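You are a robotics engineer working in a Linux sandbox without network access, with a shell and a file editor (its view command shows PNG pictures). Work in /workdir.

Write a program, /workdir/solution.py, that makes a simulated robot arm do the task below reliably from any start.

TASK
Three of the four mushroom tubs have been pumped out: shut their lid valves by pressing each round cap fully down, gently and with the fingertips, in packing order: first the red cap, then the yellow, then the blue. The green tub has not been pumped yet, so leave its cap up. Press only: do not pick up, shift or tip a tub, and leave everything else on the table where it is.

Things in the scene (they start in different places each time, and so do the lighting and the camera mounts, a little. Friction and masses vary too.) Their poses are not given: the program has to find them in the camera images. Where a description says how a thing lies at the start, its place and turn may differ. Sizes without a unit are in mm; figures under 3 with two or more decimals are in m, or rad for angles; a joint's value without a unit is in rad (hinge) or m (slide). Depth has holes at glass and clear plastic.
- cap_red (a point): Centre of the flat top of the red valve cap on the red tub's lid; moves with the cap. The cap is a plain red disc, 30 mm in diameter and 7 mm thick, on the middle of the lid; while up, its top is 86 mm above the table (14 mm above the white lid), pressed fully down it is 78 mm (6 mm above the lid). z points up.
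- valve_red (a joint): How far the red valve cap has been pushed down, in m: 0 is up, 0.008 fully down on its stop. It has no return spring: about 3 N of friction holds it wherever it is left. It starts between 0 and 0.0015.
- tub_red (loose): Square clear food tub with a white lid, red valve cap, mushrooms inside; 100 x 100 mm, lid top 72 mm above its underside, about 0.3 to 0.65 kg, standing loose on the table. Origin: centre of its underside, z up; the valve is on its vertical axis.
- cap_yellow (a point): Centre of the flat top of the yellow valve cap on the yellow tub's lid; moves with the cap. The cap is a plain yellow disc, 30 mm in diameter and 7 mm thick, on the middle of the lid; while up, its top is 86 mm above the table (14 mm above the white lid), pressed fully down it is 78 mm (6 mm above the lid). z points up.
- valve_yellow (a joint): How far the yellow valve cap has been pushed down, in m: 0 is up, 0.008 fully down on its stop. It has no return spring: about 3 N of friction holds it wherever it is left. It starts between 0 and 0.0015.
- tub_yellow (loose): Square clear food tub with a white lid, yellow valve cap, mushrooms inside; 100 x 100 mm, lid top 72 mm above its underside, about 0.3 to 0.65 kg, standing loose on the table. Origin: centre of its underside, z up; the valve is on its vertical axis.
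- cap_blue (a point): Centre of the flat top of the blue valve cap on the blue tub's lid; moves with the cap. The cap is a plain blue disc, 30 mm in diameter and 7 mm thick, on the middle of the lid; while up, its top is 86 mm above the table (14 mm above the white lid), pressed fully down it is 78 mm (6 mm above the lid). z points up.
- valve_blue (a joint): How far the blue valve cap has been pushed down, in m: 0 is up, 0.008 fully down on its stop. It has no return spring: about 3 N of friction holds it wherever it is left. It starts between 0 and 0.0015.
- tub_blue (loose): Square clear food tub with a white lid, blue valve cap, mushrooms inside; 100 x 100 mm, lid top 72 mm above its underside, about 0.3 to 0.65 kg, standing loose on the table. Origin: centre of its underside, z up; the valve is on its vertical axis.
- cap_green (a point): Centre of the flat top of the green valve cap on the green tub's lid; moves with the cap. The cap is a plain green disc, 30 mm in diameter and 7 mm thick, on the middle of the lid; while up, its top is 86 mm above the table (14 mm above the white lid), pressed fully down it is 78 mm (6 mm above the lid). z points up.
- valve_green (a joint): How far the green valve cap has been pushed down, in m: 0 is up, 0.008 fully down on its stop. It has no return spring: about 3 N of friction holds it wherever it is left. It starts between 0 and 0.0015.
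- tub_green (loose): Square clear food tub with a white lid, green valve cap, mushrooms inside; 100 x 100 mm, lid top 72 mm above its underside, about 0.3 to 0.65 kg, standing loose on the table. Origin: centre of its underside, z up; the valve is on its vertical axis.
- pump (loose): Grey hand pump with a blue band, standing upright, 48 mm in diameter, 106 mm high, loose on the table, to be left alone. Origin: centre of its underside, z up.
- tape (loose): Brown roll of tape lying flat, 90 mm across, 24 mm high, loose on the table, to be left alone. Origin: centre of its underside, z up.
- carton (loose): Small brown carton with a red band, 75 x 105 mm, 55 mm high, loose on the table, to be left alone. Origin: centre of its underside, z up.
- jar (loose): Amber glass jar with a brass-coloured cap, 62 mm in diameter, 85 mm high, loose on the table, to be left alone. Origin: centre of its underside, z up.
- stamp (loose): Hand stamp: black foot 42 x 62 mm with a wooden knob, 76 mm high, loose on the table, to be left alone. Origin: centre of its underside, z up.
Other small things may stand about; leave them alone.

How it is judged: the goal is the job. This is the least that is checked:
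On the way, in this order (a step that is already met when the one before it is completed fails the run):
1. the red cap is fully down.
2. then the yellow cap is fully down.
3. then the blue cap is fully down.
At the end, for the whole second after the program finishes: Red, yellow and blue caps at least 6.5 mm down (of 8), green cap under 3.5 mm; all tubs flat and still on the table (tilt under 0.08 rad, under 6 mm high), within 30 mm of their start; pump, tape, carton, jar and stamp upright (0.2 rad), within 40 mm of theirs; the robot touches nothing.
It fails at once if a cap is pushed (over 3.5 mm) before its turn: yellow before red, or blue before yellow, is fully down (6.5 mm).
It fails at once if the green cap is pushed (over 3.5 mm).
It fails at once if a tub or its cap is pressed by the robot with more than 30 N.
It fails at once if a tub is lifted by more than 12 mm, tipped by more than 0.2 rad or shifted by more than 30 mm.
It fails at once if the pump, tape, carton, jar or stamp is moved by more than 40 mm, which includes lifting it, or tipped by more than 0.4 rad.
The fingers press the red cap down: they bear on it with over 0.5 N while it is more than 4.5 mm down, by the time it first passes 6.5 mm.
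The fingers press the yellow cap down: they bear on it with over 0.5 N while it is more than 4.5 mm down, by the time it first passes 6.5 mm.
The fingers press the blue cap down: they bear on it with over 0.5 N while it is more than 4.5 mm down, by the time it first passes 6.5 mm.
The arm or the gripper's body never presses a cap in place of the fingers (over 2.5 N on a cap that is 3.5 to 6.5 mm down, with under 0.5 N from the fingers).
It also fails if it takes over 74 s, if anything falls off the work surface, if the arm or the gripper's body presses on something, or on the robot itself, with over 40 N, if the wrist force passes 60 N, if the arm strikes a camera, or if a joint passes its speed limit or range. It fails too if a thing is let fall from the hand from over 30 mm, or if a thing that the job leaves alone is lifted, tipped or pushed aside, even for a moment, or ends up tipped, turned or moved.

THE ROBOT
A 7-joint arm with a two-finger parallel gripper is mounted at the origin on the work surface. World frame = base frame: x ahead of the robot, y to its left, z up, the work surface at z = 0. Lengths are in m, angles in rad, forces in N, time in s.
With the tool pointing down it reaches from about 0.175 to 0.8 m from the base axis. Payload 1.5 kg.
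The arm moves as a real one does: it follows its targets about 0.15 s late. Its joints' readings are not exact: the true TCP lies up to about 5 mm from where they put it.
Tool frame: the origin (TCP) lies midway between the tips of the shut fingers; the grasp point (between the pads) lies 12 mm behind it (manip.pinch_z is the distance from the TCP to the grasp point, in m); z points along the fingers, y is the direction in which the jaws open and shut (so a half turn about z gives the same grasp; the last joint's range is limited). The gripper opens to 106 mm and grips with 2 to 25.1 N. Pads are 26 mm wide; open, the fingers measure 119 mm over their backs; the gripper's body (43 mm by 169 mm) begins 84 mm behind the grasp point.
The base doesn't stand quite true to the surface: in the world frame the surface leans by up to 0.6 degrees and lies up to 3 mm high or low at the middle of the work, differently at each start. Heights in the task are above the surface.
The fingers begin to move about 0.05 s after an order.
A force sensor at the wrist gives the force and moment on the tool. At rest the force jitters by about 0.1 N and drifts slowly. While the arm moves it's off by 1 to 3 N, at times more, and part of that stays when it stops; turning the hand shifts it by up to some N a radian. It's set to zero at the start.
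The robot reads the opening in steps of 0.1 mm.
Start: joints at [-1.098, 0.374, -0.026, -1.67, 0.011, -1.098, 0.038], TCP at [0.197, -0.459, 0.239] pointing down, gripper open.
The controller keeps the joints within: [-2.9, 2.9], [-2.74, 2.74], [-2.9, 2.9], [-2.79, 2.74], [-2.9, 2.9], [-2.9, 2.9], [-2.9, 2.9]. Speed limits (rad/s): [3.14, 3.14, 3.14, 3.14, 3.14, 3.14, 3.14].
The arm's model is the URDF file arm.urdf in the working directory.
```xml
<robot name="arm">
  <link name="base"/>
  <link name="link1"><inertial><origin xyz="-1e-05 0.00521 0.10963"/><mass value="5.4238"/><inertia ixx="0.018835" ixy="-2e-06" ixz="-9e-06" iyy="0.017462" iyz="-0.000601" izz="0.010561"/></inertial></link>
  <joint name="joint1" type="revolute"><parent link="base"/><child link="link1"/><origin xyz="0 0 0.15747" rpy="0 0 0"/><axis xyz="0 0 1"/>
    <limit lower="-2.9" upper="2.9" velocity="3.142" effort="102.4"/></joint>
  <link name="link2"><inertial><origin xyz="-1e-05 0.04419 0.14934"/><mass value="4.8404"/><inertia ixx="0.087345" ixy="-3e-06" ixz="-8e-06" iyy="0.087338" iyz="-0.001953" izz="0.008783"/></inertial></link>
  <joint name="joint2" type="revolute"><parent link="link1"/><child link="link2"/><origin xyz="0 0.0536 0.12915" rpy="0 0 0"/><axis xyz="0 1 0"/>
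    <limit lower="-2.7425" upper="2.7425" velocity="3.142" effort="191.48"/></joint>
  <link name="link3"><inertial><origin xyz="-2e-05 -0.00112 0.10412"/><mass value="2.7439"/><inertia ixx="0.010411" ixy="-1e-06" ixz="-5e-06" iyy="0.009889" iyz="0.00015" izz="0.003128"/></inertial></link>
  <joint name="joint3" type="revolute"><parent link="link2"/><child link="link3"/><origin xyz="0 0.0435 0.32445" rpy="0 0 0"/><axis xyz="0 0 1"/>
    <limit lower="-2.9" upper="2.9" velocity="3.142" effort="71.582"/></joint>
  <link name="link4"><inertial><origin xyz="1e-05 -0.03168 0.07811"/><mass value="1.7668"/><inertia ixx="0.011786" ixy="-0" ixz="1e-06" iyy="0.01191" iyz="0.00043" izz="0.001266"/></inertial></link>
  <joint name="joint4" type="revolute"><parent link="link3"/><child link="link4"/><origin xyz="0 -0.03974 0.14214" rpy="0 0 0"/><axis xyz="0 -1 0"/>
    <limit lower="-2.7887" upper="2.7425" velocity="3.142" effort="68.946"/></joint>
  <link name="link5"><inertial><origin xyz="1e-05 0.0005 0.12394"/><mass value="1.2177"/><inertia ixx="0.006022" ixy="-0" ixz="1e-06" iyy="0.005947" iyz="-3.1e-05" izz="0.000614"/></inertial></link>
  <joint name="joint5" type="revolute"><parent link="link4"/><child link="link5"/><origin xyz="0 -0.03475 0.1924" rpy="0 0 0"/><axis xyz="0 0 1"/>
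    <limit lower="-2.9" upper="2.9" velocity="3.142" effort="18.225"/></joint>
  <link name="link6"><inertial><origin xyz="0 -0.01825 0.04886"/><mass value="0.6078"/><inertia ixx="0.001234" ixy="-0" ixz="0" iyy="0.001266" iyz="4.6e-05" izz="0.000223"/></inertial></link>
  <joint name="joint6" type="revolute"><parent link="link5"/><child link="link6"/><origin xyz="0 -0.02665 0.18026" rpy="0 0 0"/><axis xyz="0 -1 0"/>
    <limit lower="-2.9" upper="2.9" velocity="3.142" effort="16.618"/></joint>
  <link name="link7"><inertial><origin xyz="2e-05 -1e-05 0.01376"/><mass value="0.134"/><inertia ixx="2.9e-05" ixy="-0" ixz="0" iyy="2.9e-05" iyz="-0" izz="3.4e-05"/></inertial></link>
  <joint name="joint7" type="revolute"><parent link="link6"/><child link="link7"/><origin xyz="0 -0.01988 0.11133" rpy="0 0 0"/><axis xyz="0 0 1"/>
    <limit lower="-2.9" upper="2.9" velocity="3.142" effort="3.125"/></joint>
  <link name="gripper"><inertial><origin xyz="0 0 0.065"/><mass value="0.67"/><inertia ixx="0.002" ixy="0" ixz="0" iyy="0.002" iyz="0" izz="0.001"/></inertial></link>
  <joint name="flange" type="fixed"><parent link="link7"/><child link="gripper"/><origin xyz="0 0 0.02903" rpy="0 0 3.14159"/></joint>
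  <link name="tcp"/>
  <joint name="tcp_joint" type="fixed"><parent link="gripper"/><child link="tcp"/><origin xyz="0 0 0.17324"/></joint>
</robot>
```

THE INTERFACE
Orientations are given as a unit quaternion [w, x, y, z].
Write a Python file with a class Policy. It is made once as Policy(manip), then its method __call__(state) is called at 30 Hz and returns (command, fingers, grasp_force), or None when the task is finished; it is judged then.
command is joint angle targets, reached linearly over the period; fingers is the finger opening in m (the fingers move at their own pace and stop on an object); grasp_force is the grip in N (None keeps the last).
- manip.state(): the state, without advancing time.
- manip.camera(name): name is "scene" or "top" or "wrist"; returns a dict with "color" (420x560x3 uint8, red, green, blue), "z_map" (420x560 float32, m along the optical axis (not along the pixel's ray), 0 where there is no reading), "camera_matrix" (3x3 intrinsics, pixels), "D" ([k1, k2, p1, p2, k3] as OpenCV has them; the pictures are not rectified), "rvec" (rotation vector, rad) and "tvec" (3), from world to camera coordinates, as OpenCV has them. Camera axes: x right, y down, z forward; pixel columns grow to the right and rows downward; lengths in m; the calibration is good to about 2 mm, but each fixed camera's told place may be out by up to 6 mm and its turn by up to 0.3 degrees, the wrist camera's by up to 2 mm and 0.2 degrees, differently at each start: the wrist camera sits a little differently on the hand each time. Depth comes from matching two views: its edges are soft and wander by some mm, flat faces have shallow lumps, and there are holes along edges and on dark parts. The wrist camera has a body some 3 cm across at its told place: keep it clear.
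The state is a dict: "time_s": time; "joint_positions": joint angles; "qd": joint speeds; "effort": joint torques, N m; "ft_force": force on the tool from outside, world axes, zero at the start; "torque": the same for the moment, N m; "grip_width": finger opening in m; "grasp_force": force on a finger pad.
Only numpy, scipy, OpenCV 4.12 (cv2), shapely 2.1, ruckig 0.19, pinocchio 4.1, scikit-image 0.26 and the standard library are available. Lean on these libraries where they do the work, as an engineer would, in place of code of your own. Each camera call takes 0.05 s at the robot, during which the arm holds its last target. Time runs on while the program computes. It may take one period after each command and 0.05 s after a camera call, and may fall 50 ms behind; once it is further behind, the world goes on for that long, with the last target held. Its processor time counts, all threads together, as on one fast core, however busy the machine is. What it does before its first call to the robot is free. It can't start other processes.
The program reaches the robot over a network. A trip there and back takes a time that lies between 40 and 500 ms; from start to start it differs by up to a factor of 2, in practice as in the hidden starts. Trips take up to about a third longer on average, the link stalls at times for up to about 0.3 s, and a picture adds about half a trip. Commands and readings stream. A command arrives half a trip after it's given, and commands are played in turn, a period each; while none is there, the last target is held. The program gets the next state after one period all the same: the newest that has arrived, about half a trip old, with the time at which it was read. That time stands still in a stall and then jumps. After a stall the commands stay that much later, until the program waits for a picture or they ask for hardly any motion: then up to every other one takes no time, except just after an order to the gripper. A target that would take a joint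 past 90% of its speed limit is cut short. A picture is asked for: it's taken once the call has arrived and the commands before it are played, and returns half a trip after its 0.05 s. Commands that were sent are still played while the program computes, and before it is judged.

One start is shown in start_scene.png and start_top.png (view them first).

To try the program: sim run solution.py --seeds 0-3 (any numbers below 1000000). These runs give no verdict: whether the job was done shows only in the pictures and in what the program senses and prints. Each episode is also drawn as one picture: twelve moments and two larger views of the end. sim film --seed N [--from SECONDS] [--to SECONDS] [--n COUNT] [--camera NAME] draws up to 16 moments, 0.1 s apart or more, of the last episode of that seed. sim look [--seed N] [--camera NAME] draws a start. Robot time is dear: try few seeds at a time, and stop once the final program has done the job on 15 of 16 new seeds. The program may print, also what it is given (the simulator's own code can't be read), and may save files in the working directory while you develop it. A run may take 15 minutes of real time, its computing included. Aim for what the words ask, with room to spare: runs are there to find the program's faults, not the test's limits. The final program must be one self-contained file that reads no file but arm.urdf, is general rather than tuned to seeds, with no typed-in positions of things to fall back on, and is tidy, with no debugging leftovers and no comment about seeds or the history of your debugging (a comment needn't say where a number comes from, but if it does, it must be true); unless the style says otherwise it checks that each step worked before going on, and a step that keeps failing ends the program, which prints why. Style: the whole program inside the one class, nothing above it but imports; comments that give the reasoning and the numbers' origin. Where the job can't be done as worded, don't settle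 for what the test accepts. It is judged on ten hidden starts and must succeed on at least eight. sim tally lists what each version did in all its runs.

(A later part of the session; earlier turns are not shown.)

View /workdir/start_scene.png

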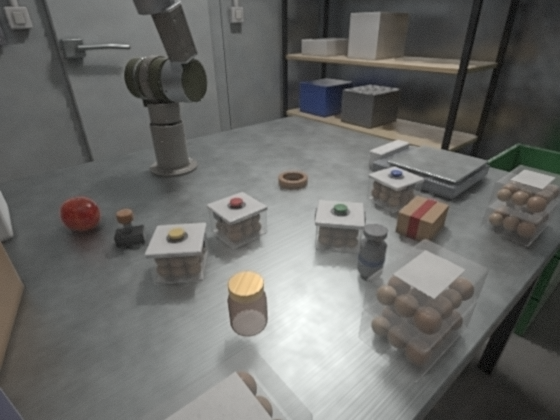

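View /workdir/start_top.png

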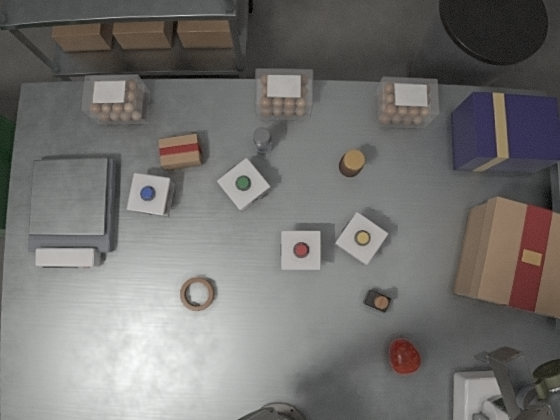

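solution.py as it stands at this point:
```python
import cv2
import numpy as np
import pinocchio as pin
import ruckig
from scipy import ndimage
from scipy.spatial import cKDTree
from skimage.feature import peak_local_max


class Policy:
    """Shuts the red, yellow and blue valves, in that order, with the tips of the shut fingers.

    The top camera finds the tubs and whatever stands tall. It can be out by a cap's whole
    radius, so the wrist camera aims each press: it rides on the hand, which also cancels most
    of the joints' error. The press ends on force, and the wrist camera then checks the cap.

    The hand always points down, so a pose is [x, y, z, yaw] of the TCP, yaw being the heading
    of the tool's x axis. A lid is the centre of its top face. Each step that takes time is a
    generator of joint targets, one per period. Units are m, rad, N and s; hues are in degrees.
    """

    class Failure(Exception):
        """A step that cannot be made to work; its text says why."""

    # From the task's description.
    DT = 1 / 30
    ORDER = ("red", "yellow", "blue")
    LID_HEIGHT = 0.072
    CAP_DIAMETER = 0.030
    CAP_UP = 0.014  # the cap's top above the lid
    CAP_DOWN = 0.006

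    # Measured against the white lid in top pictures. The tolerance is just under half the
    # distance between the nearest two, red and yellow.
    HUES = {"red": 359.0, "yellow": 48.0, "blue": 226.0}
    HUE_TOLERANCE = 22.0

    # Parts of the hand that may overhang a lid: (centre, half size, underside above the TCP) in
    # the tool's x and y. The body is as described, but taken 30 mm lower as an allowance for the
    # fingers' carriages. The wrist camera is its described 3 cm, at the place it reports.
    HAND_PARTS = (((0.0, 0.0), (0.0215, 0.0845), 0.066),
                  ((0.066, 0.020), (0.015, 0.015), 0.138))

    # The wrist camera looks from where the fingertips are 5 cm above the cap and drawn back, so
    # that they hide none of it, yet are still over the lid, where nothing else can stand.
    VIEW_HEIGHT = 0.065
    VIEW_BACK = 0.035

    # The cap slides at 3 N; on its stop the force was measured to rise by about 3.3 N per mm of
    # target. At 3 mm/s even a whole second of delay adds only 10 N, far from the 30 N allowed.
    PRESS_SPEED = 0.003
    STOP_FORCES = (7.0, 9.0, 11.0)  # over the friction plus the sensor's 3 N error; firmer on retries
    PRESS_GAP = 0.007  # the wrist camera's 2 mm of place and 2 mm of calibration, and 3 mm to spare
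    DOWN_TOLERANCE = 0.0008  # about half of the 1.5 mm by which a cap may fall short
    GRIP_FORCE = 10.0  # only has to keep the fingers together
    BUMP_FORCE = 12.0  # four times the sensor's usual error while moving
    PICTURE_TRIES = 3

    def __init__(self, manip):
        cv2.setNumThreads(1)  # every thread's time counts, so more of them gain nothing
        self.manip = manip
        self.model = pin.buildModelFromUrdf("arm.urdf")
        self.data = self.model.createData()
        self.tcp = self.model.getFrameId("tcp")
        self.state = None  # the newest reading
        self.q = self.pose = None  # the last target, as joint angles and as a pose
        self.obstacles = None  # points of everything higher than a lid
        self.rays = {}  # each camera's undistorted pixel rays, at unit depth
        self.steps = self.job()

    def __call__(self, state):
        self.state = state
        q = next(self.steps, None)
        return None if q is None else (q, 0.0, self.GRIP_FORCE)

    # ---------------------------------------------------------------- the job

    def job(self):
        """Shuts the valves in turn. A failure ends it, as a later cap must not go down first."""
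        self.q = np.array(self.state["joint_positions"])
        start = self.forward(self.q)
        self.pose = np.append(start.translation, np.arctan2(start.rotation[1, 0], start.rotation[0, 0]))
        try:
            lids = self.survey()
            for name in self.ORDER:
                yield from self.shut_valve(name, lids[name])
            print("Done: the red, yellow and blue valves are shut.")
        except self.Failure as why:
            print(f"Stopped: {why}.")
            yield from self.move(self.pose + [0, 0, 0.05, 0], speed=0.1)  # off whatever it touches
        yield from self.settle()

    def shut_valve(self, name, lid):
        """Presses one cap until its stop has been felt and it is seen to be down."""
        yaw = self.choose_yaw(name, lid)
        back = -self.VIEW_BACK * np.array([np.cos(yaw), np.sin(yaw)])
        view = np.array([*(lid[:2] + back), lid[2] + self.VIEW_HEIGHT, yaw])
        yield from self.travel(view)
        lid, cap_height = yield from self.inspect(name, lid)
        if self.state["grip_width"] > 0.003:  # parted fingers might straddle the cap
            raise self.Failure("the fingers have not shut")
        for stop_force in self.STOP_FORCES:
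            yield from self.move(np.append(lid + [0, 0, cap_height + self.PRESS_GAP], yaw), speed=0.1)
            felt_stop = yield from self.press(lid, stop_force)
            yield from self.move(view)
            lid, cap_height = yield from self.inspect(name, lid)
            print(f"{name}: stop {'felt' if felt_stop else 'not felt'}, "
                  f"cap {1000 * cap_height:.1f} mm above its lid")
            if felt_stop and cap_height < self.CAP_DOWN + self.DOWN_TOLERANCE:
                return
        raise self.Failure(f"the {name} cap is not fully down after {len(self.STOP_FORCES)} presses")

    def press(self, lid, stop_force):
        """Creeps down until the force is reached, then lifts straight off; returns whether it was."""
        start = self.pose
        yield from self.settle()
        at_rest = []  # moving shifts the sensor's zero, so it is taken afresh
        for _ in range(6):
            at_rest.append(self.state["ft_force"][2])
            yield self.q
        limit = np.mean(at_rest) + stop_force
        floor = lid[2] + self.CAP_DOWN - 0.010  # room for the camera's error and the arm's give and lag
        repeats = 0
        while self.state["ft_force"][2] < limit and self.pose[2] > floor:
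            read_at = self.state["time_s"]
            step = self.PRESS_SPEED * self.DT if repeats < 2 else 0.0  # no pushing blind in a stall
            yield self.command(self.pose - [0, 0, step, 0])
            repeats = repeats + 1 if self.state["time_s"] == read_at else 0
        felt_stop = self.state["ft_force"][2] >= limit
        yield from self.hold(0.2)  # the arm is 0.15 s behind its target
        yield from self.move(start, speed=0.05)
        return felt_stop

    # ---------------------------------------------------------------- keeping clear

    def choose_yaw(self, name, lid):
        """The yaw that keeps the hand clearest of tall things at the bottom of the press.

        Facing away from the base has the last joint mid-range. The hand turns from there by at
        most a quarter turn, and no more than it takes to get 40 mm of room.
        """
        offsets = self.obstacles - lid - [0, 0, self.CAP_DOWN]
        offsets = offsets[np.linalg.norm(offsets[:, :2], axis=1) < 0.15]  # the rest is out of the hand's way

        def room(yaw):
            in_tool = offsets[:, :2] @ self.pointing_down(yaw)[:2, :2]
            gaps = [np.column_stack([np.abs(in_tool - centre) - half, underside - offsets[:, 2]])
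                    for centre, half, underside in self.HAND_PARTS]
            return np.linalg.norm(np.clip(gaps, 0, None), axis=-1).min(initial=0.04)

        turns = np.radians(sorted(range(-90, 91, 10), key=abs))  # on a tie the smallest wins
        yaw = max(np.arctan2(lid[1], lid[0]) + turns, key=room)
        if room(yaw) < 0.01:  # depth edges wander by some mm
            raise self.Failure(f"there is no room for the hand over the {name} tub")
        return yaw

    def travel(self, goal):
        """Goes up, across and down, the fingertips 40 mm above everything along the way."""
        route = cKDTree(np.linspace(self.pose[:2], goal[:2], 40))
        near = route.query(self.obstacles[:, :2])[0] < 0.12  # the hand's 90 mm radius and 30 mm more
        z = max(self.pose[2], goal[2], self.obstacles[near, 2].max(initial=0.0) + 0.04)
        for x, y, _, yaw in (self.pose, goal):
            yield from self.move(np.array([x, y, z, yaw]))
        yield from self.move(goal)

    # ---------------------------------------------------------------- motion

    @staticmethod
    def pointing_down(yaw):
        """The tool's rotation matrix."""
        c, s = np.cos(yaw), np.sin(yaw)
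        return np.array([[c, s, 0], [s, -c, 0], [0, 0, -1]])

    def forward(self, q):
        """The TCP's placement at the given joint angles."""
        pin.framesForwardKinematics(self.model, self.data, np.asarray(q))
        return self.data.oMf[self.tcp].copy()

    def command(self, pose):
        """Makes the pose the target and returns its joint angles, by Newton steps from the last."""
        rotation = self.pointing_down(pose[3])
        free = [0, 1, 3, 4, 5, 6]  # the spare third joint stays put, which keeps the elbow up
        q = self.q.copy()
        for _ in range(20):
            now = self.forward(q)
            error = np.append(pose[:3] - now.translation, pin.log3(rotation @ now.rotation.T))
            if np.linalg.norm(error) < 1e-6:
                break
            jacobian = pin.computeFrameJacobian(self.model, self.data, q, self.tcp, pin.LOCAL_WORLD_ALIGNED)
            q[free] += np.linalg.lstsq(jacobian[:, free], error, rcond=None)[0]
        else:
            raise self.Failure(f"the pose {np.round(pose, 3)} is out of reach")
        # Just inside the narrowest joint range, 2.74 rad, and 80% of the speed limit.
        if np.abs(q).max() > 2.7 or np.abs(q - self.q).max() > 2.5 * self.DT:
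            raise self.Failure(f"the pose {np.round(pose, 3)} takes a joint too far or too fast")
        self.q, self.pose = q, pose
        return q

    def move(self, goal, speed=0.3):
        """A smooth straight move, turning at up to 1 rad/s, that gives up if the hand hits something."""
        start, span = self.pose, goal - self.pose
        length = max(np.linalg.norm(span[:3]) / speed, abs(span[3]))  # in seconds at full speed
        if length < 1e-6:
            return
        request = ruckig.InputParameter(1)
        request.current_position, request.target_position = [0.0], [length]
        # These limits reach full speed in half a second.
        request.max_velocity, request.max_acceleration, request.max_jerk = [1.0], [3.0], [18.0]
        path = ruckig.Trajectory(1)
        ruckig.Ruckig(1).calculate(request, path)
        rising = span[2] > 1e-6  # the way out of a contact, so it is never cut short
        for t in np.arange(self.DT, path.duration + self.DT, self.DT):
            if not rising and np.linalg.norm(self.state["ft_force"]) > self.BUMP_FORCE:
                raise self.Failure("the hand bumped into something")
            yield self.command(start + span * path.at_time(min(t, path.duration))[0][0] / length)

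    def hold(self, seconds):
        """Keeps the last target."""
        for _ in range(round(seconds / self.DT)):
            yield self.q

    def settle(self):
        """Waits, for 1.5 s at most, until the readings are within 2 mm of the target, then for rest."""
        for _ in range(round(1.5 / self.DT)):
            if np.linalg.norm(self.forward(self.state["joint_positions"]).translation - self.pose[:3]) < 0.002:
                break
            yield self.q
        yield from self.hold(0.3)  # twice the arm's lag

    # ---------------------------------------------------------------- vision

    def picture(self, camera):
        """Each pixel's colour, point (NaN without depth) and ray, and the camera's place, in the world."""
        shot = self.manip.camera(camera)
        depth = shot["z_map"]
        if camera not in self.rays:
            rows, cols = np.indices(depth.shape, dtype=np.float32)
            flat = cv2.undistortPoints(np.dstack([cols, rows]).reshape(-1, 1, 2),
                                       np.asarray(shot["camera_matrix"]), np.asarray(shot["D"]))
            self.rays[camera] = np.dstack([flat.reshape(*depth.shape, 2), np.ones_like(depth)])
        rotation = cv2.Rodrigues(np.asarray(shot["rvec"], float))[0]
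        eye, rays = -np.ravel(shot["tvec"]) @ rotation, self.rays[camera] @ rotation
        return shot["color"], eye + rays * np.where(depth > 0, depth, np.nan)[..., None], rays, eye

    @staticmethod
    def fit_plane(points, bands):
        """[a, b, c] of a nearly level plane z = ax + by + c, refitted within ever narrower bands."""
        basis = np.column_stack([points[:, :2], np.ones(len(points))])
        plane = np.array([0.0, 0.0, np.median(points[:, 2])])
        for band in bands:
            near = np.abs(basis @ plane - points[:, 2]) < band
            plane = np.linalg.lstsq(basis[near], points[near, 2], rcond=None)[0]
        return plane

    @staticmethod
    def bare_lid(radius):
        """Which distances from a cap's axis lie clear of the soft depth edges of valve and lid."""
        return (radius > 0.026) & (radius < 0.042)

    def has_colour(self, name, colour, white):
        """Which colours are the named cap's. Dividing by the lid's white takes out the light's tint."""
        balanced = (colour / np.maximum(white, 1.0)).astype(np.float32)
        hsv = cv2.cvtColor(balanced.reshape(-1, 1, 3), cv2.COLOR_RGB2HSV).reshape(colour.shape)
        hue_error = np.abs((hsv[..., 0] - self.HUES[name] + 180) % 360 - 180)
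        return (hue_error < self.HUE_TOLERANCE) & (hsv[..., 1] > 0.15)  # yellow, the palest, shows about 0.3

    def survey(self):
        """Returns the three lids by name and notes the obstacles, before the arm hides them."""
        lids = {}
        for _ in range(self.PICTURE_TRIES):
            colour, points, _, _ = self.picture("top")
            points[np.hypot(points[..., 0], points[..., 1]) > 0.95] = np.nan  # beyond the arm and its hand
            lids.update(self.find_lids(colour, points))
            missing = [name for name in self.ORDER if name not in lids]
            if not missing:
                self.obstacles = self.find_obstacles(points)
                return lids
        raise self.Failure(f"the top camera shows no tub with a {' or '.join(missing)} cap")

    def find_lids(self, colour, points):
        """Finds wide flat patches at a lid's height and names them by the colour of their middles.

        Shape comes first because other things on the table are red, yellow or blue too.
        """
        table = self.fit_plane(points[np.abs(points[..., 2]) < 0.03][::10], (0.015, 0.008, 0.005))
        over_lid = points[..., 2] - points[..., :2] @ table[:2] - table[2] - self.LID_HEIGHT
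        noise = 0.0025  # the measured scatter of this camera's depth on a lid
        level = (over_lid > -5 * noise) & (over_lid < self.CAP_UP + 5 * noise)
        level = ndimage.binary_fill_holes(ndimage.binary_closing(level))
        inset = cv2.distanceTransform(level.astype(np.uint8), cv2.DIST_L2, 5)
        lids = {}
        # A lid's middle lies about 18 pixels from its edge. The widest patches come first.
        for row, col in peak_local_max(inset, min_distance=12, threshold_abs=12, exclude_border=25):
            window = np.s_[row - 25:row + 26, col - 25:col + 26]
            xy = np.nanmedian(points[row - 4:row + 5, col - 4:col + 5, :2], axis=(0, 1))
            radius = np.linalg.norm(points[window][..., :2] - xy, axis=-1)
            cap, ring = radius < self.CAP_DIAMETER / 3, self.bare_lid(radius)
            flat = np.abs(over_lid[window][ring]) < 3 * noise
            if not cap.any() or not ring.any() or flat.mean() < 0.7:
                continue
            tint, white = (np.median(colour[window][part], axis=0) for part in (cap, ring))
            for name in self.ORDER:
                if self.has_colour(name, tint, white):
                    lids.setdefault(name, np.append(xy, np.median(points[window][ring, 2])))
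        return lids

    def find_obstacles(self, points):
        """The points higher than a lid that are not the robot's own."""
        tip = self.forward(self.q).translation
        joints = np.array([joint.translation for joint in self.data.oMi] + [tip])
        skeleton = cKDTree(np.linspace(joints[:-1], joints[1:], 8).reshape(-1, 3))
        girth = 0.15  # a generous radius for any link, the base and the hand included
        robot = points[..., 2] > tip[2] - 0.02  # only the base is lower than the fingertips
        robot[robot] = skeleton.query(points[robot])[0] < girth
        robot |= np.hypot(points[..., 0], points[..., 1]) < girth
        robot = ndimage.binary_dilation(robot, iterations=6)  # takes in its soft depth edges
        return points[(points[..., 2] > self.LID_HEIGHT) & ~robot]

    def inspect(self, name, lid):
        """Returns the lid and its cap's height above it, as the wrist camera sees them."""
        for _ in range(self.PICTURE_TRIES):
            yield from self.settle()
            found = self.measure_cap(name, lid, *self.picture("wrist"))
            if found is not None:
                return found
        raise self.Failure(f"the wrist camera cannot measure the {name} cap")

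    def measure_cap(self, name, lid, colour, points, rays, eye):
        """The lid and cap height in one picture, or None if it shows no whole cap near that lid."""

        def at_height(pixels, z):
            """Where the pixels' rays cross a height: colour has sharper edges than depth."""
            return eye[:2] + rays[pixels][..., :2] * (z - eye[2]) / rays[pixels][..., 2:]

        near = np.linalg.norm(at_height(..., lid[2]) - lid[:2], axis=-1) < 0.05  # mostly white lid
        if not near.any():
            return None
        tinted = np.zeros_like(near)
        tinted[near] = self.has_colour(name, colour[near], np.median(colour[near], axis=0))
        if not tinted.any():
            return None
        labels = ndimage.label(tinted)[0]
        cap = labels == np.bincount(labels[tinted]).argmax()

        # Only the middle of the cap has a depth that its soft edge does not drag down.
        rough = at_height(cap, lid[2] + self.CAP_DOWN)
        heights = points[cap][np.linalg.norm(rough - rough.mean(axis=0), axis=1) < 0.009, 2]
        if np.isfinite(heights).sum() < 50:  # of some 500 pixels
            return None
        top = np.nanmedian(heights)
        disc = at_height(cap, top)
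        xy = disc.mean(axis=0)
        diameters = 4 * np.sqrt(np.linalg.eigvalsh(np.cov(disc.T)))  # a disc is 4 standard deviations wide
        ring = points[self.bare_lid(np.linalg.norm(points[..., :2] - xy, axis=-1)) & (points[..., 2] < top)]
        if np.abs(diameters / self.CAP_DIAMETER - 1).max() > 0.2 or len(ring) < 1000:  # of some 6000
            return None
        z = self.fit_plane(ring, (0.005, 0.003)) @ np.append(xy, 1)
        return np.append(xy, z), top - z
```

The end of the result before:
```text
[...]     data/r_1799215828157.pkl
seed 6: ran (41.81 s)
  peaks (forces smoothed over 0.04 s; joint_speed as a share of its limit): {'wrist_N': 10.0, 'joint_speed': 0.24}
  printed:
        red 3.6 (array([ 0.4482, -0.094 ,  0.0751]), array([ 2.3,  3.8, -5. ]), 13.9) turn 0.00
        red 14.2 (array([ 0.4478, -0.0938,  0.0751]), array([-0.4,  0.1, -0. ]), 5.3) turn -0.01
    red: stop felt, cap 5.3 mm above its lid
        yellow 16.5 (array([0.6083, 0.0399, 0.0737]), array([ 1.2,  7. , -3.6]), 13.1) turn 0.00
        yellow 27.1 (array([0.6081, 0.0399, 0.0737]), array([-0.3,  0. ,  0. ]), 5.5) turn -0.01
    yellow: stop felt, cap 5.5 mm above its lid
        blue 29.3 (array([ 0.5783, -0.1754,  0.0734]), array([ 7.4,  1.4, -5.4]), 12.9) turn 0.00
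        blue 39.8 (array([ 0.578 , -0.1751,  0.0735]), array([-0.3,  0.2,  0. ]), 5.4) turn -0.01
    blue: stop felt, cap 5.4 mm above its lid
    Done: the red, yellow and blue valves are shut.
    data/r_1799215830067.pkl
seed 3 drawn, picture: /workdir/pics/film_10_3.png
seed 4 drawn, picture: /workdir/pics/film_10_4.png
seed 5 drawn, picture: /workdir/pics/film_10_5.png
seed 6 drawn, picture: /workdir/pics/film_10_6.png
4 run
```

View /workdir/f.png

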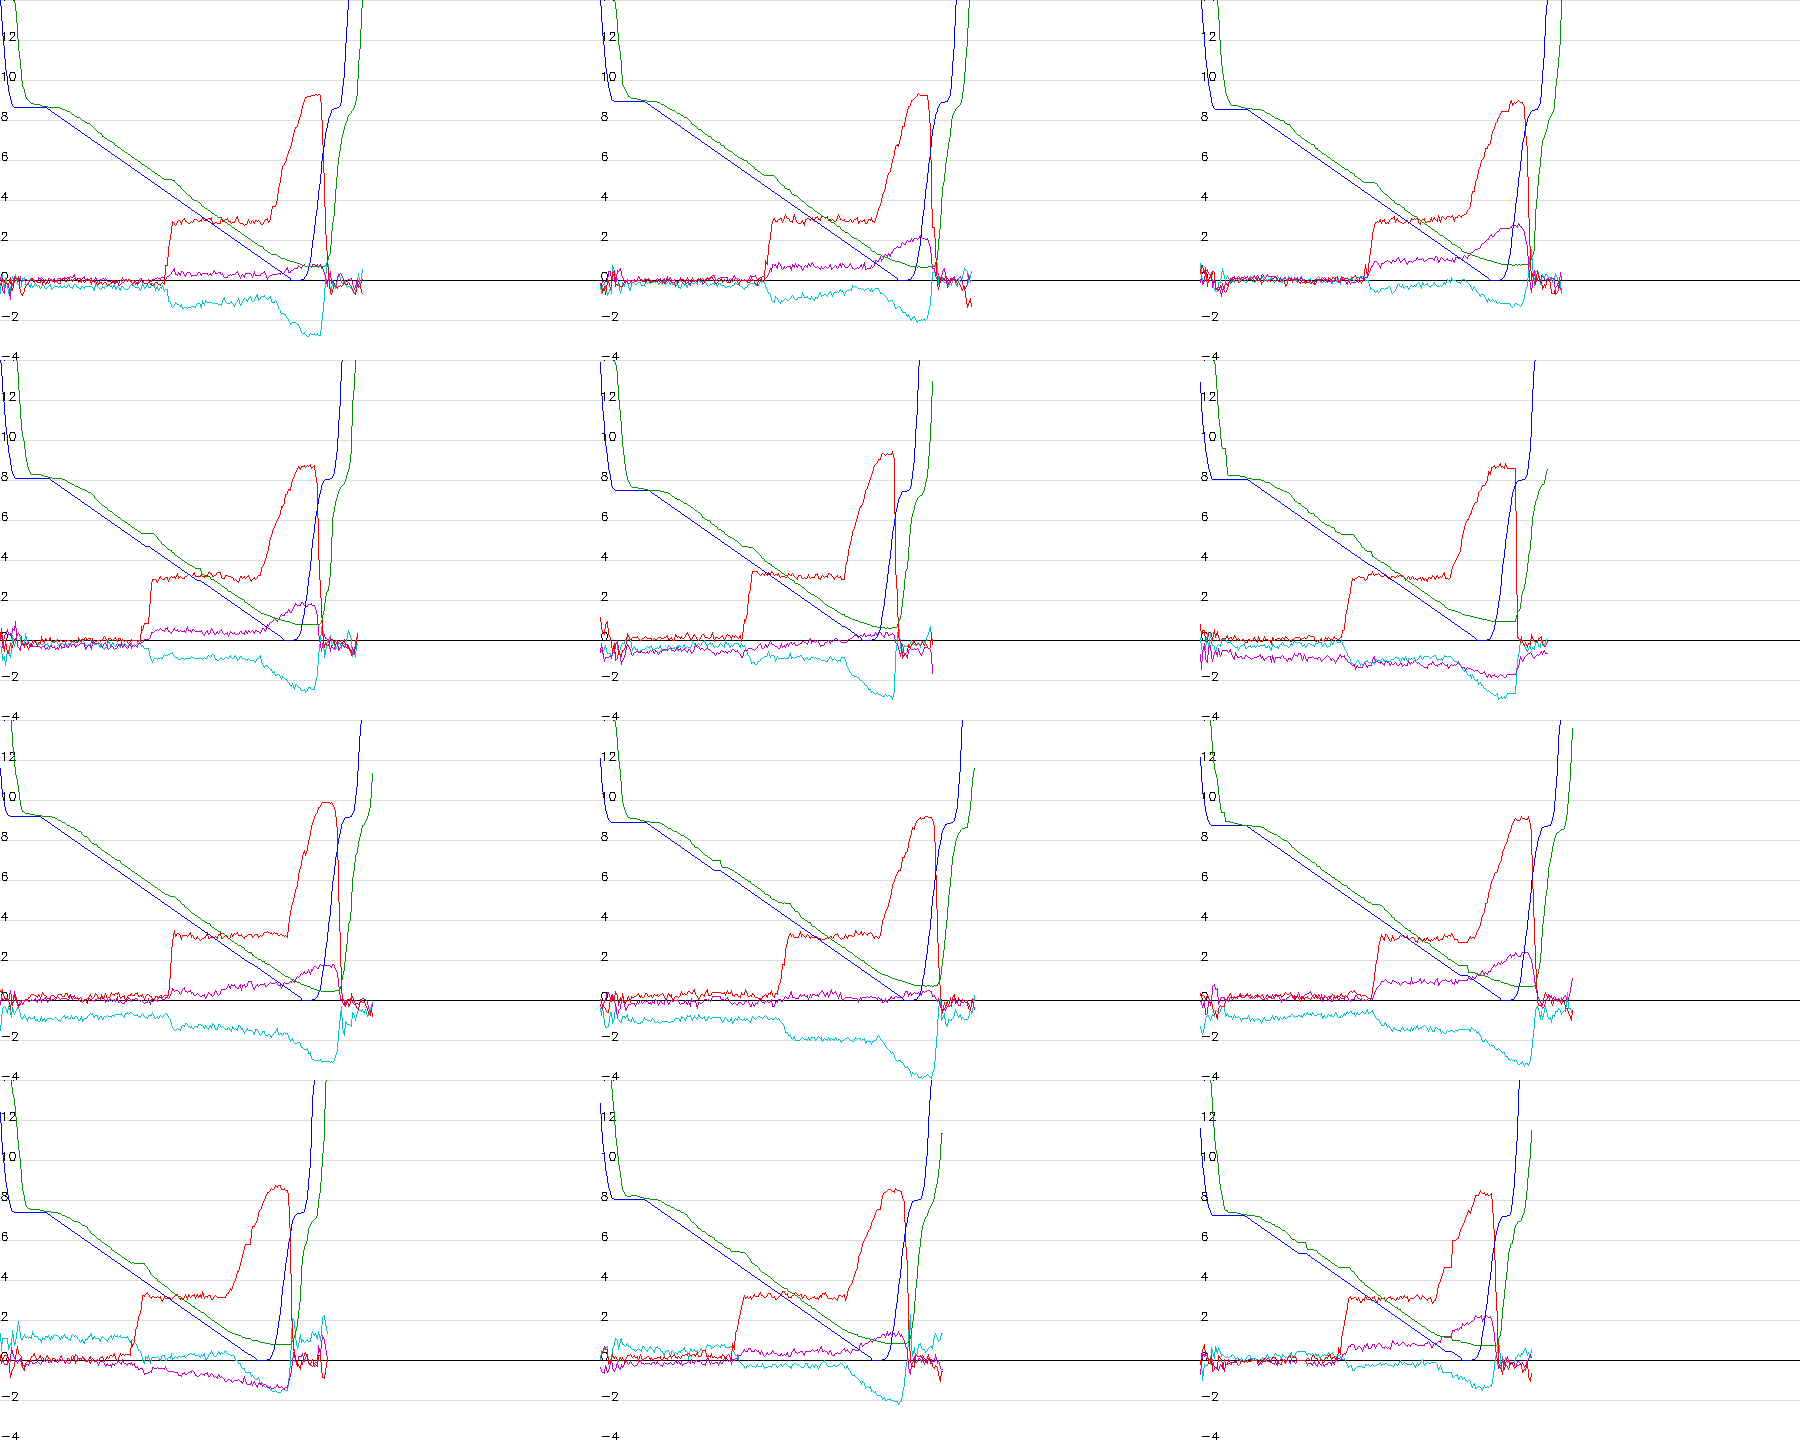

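```bash
cd /workdir; python3 - <<'E'
s=open('solution.py').read()
old="    DOWN_TOLERANCE = 0.0008  # about half of the 1.5 mm by which a cap may fall short\n"
assert old in s
s=s.replace(old,"    DOWN_READING = 0.0063  # caps on their stops read 5.3 to 5.6 mm, so this is at most 1 mm short\n")
s=s.replace("self.CAP_DOWN + self.DOWN_TOLERANCE","self.DOWN_READING")
open('solution.py','w').write(s)
E
sim run solution.py --seeds 100-107
```

```text
seed 100: ran (42.21 s)
  peaks (forces smoothed over 0.04 s; joint_speed as a share of its limit): {'wrist_N': 9.29, 'joint_speed': 0.19}
  printed:
    red: stop felt, cap 5.3 mm above its lid
    yellow: stop felt, cap 5.4 mm above its lid
    blue: stop felt, cap 5.5 mm above its lid
    Done: the red, yellow and blue valves are shut.
seed 101: ran (43.08 s)
  peaks (forces smoothed over 0.04 s; joint_speed as a share of its limit): {'wrist_N': 11.04, 'joint_speed': 0.22}
  printed:
    red: stop felt, cap 5.3 mm above its lid
    yellow: stop felt, cap 5.4 mm above its lid
    blue: stop felt, cap 5.5 mm above its lid
    Done: the red, yellow and blue valves are shut.
seed 102: ran (40.99 s)
  peaks (forces smoothed over 0.04 s; joint_speed as a share of its limit): {'wrist_N': 10.89, 'joint_speed': 0.27}
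  printed:
    red: stop felt, cap 5.3 mm above its lid
    yellow: stop felt, cap 5.4 mm above its lid
    blue: stop felt, cap 5.5 mm above its lid
    Done: the red, yellow and blue valves are shut.
seed 103: ran (40.68 s)
  peaks (forces smoothed over 0.04 s; joint_speed as a share of its limit): {'wrist_N': 9.8, 'joint_speed': 0.32}
  printed:
    red: stop felt, cap 5.3 mm above its lid
    yellow: stop felt, cap 5.5 mm above its lid
    blue: stop felt, cap 5.5 mm above its lid
    Done: the red, yellow and blue valves are shut.
seed 104: ran (41.65 s)
  peaks (forces smoothed over 0.04 s; joint_speed as a share of its limit): {'wrist_N': 10.04, 'joint_speed': 0.23}
  printed:
    red: stop felt, cap 5.2 mm above its lid
    yellow: stop felt, cap 5.5 mm above its lid
    blue: stop felt, cap 5.5 mm above its lid
    Done: the red, yellow and blue valves are shut.
seed 105: ran (45.9 s)
  peaks (forces smoothed over 0.04 s; joint_speed as a share of its limit): {'wrist_N': 11.13, 'joint_speed': 0.2}
  printed:
    red: stop felt, cap 5.3 mm above its lid
    yellow: stop felt, cap 5.4 mm above its lid
    blue: stop felt, cap 5.2 mm above its lid
    Done: the red, yellow and blue valves are shut.
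seed 106: ran (42.22 s)
  peaks (forces smoothed over 0.04 s; joint_speed as a share of its limit): {'wrist_N': 9.83, 'joint_speed': 0.27}
  printed:
    red: stop felt, cap 5.3 mm above its lid
    yellow: stop felt, cap 5.6 mm above its lid
    blue: stop felt, cap 5.6 mm above its lid
    Done: the red, yellow and blue valves are shut.
seed 107: ran (40.94 s)
  peaks (forces smoothed over 0.04 s; joint_speed as a share of its limit): {'wrist_N': 10.54, 'joint_speed': 0.23}
  printed:
    red: stop felt, cap 5.2 mm above its lid
    yellow: stop felt, cap 5.5 mm above its lid
    blue: stop felt, cap 5.5 mm above its lid
    Done: the red, yellow and blue valves are shut.
seed 100 drawn, picture: /workdir/pics/film_18_100.png
seed 101 drawn, picture: /workdir/pics/film_18_101.png
seed 102 drawn, picture: /workdir/pics/film_18_102.png
seed 103 drawn, picture: /workdir/pics/film_18_103.png
seed 104 drawn, picture: /workdir/pics/film_18_104.png
seed 105 drawn, picture: /workdir/pics/film_18_105.png
seed 106 drawn, picture: /workdir/pics/film_18_106.png
seed 107 drawn, picture: /workdir/pics/film_18_107.png
8 run
```

```bash
cd /workdir; sim run solution.py --seeds 108-115 | grep -v drawn; python3 - <<'E'
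import cv2,glob,numpy as np
t=[]
for s in range(100,116):
    im=cv2.imread(glob.glob(f'pics/film_*_{s}.png')[0]);a=im[:225,:300];b=im[450:675,900:1200]
    t.append(np.hstack([a,b,cv2.convertScaleAbs(cv2.absdiff(a,b),alpha=4)]))
cv2.imwrite('d.png',np.vstack([np.hstack(t[i:i+2]) for i in range(0,16,2)]))
E
sim tally
```

View /workdir/d.png

```text
seed 108: ran (40.84 s)
  peaks (forces smoothed over 0.04 s; joint_speed as a share of its limit): {'wrist_N': 10.48, 'joint_speed': 0.28}
  printed:
    red: stop felt, cap 5.3 mm above its lid
    yellow: stop felt, cap 5.5 mm above its lid
    blue: stop felt, cap 5.5 mm above its lid
    Done: the red, yellow and blue valves are shut.
seed 109: ran (42.61 s)
  peaks (forces smoothed over 0.04 s; joint_speed as a share of its limit): {'wrist_N': 10.15, 'joint_speed': 0.21}
  printed:
    red: stop felt, cap 5.3 mm above its lid
    yellow: stop felt, cap 5.6 mm above its lid
    blue: stop felt, cap 5.3 mm above its lid
    Done: the red, yellow and blue valves are shut.
seed 110: ran (42.62 s)
  peaks (forces smoothed over 0.04 s; joint_speed as a share of its limit): {'wrist_N': 10.27, 'joint_speed': 0.22}
  printed:
    red: stop felt, cap 5.2 mm above its lid
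    yellow: stop felt, cap 5.5 mm above its lid
    blue: stop felt, cap 5.3 mm above its lid
    Done: the red, yellow and blue valves are shut.
seed 111: ran (42.13 s, 0.05 s of it while the program computed)
  peaks (forces smoothed over 0.04 s; joint_speed as a share of its limit): {'wrist_N': 10.14, 'joint_speed': 0.2}
  printed:
    red: stop felt, cap 5.4 mm above its lid
    yellow: stop felt, cap 5.5 mm above its lid
    blue: stop felt, cap 5.5 mm above its lid
    Done: the red, yellow and blue valves are shut.
seed 112: ran (42.36 s)
  peaks (forces smoothed over 0.04 s; joint_speed as a share of its limit): {'wrist_N': 10.48, 'joint_speed': 0.28}
  printed:
    red: stop felt, cap 5.3 mm above its lid
    yellow: stop felt, cap 5.5 mm above its lid
    blue: stop felt, cap 5.5 mm above its lid
    Done: the red, yellow and blue valves are shut.
seed 113: ran (43.82 s)
  peaks (forces smoothed over 0.04 s; joint_speed as a share of its limit): {'wrist_N': 10.67, 'joint_speed': 0.3}
  printed:
    red: stop felt, cap 5.3 mm above its lid
    yellow: stop felt, cap 5.5 mm above its lid
    blue: stop felt, cap 5.5 mm above its lid
    Done: the red, yellow and blue valves are shut.
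seed 114: ran (42.23 s)
  peaks (forces smoothed over 0.04 s; joint_speed as a share of its limit): {'wrist_N': 10.38, 'joint_speed': 0.25}
  printed:
    red: stop felt, cap 5.3 mm above its lid
    yellow: stop felt, cap 5.5 mm above its lid
    blue: stop felt, cap 5.5 mm above its lid
    Done: the red, yellow and blue valves are shut.
seed 115: ran (38.67 s)
  peaks (forces smoothed over 0.04 s; joint_speed as a share of its limit): {'wrist_N': 10.34, 'joint_speed': 0.26}
  printed:
    red: stop felt, cap 5.2 mm above its lid
    yellow: stop felt, cap 5.4 mm above its lid
    blue: stop felt, cap 5.4 mm above its lid
    Done: the red, yellow and blue valves are shut.
8 run
version 1, probe.py: 4 runs, on seeds 0-3; peak wrist force 0 N, highest fall 0 mm, largest shift of a thing to be left alone 0 mm
version 2, dev.py: 2 runs, on seeds 2-3; peak wrist force 11 N, highest fall 0 mm, largest shift of a thing to be left alone 0 mm
version 3, dev.py: 4 runs, on seeds 3-6; peak wrist force 10 N, highest fall 0 mm, largest shift of a thing to be left alone 0 mm
version 4, solution.py as it stands: 16 runs, on seeds 100-115; peak wrist force 11 N, highest fall 0 mm, largest shift of a thing to be left alone 0 mm
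```

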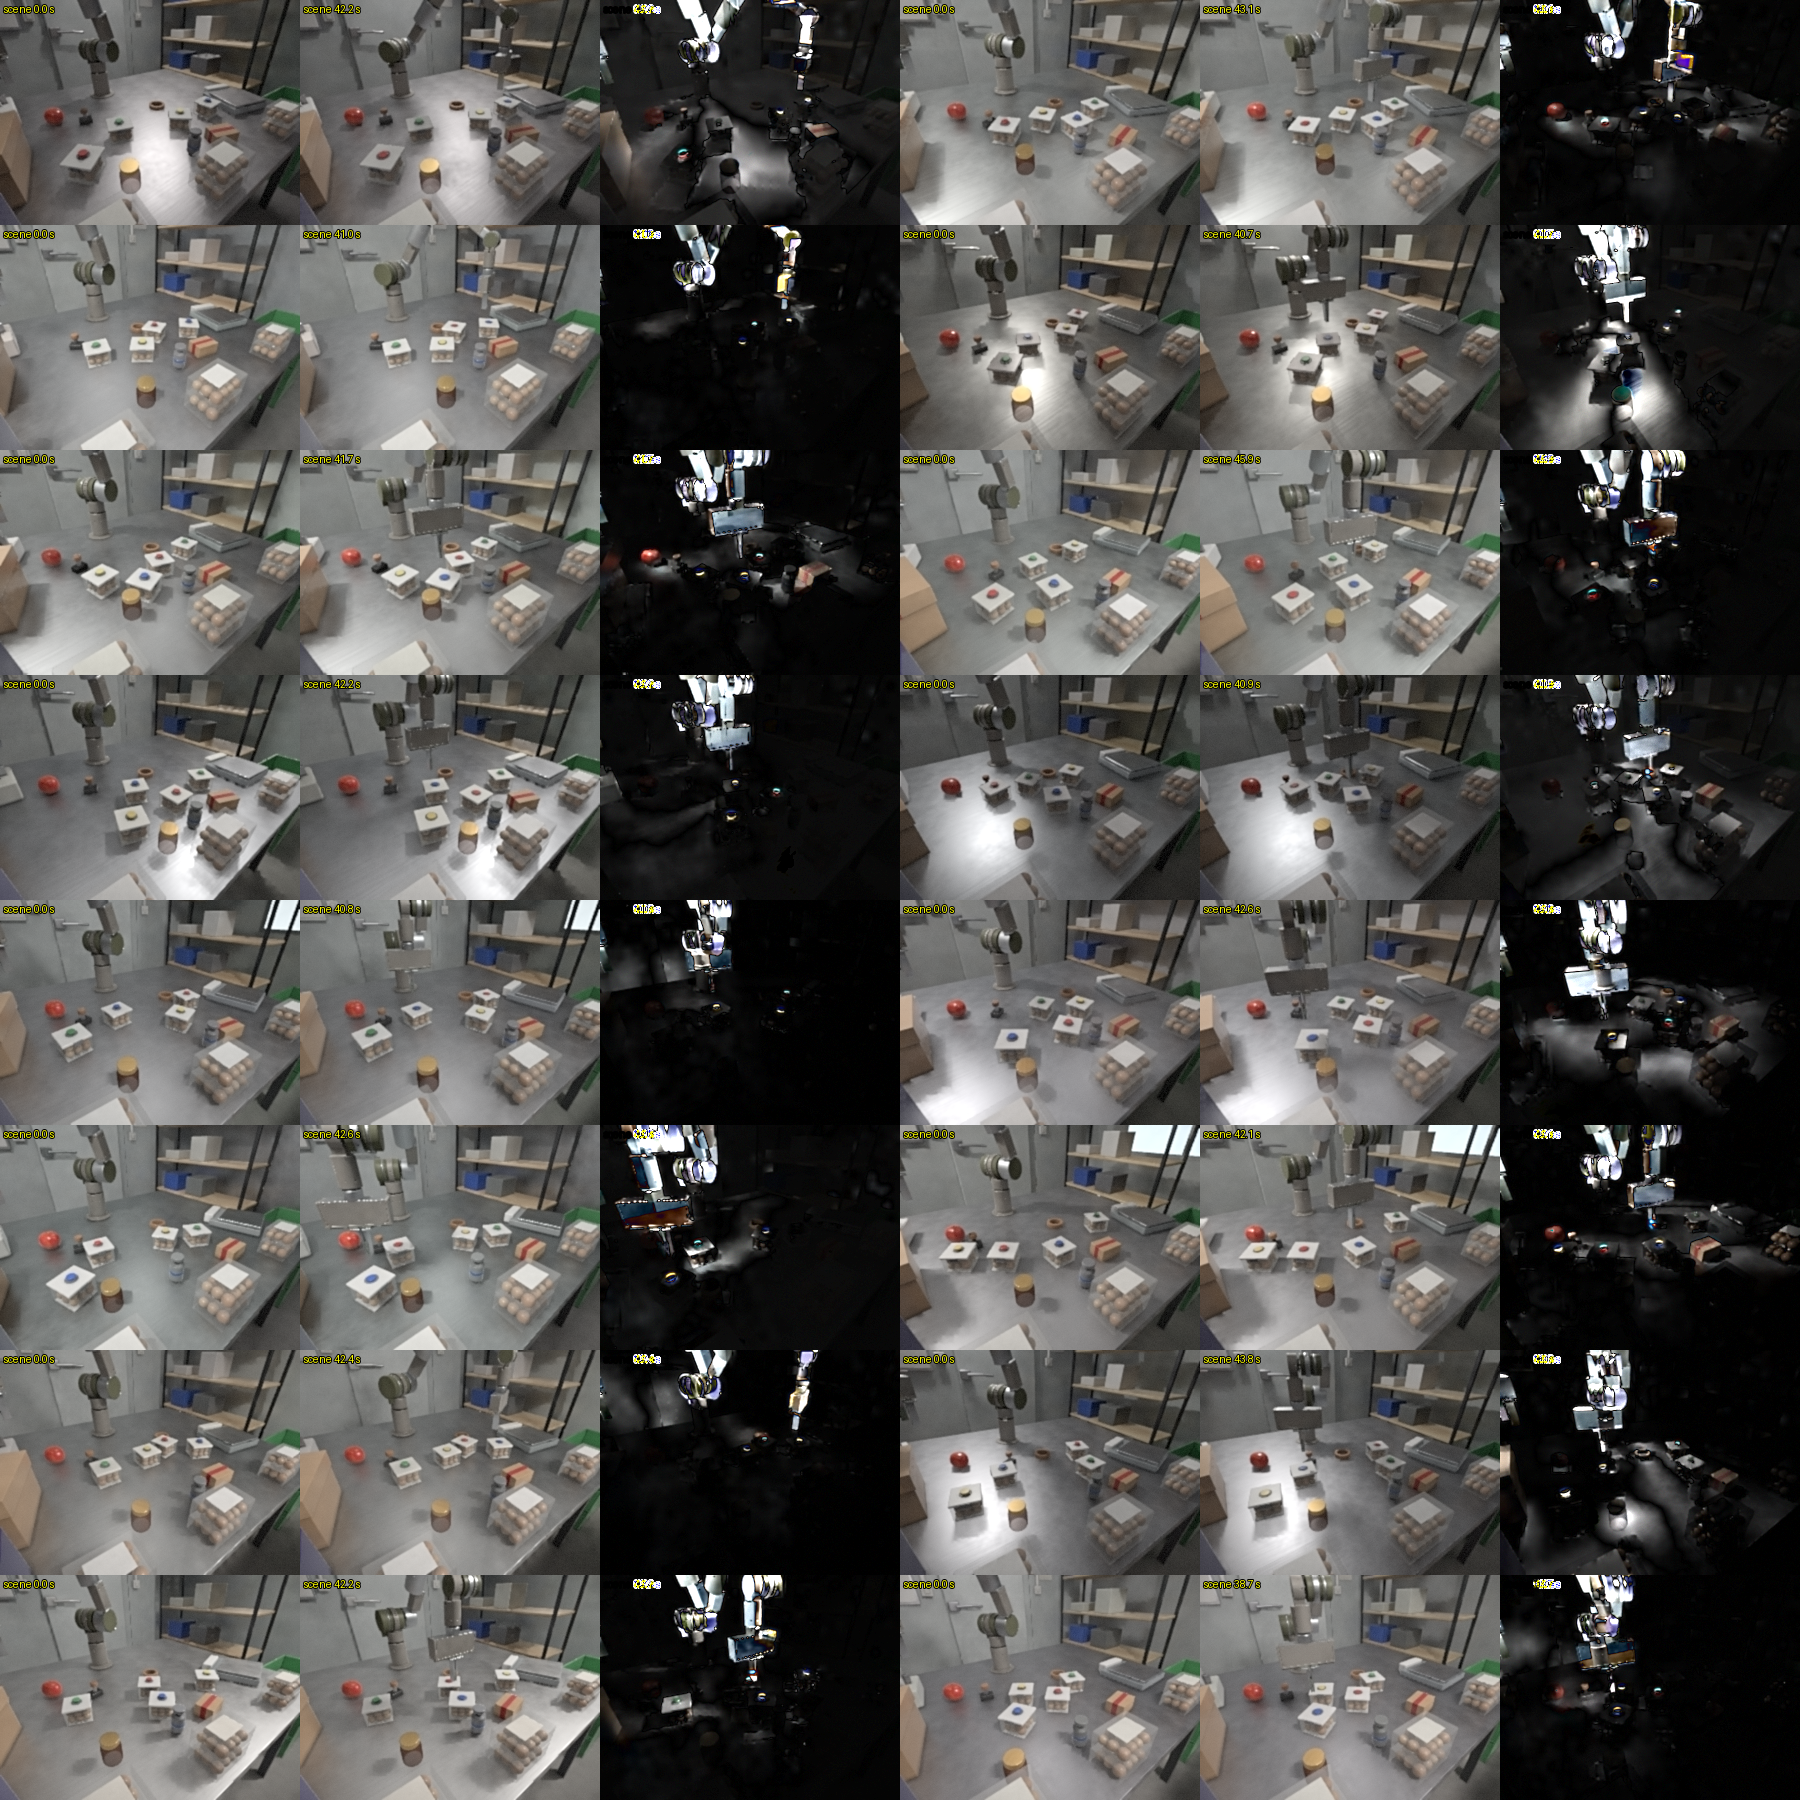

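```bash
cd /workdir; python3 - <<'E'
import ast
s=open('solution.py').read()
n=s.replace("read 5.3 to 5.6 mm, so this is at most 1 mm short","read about 5.4 mm, so this is about 1 mm short")
assert n!=s and ast.dump(ast.parse(n))==ast.dump(ast.parse(s))
open('solution.py','w').write(n);print('same code')
E
rm -rf data old dev.py wrap.txt probe.py off.py view.py plot.py v.png f.png w.png d.png __pycache__; ls
```

```text
same code
arm.urdf
pics
solution.py
start_scene.png
start_top.png
```

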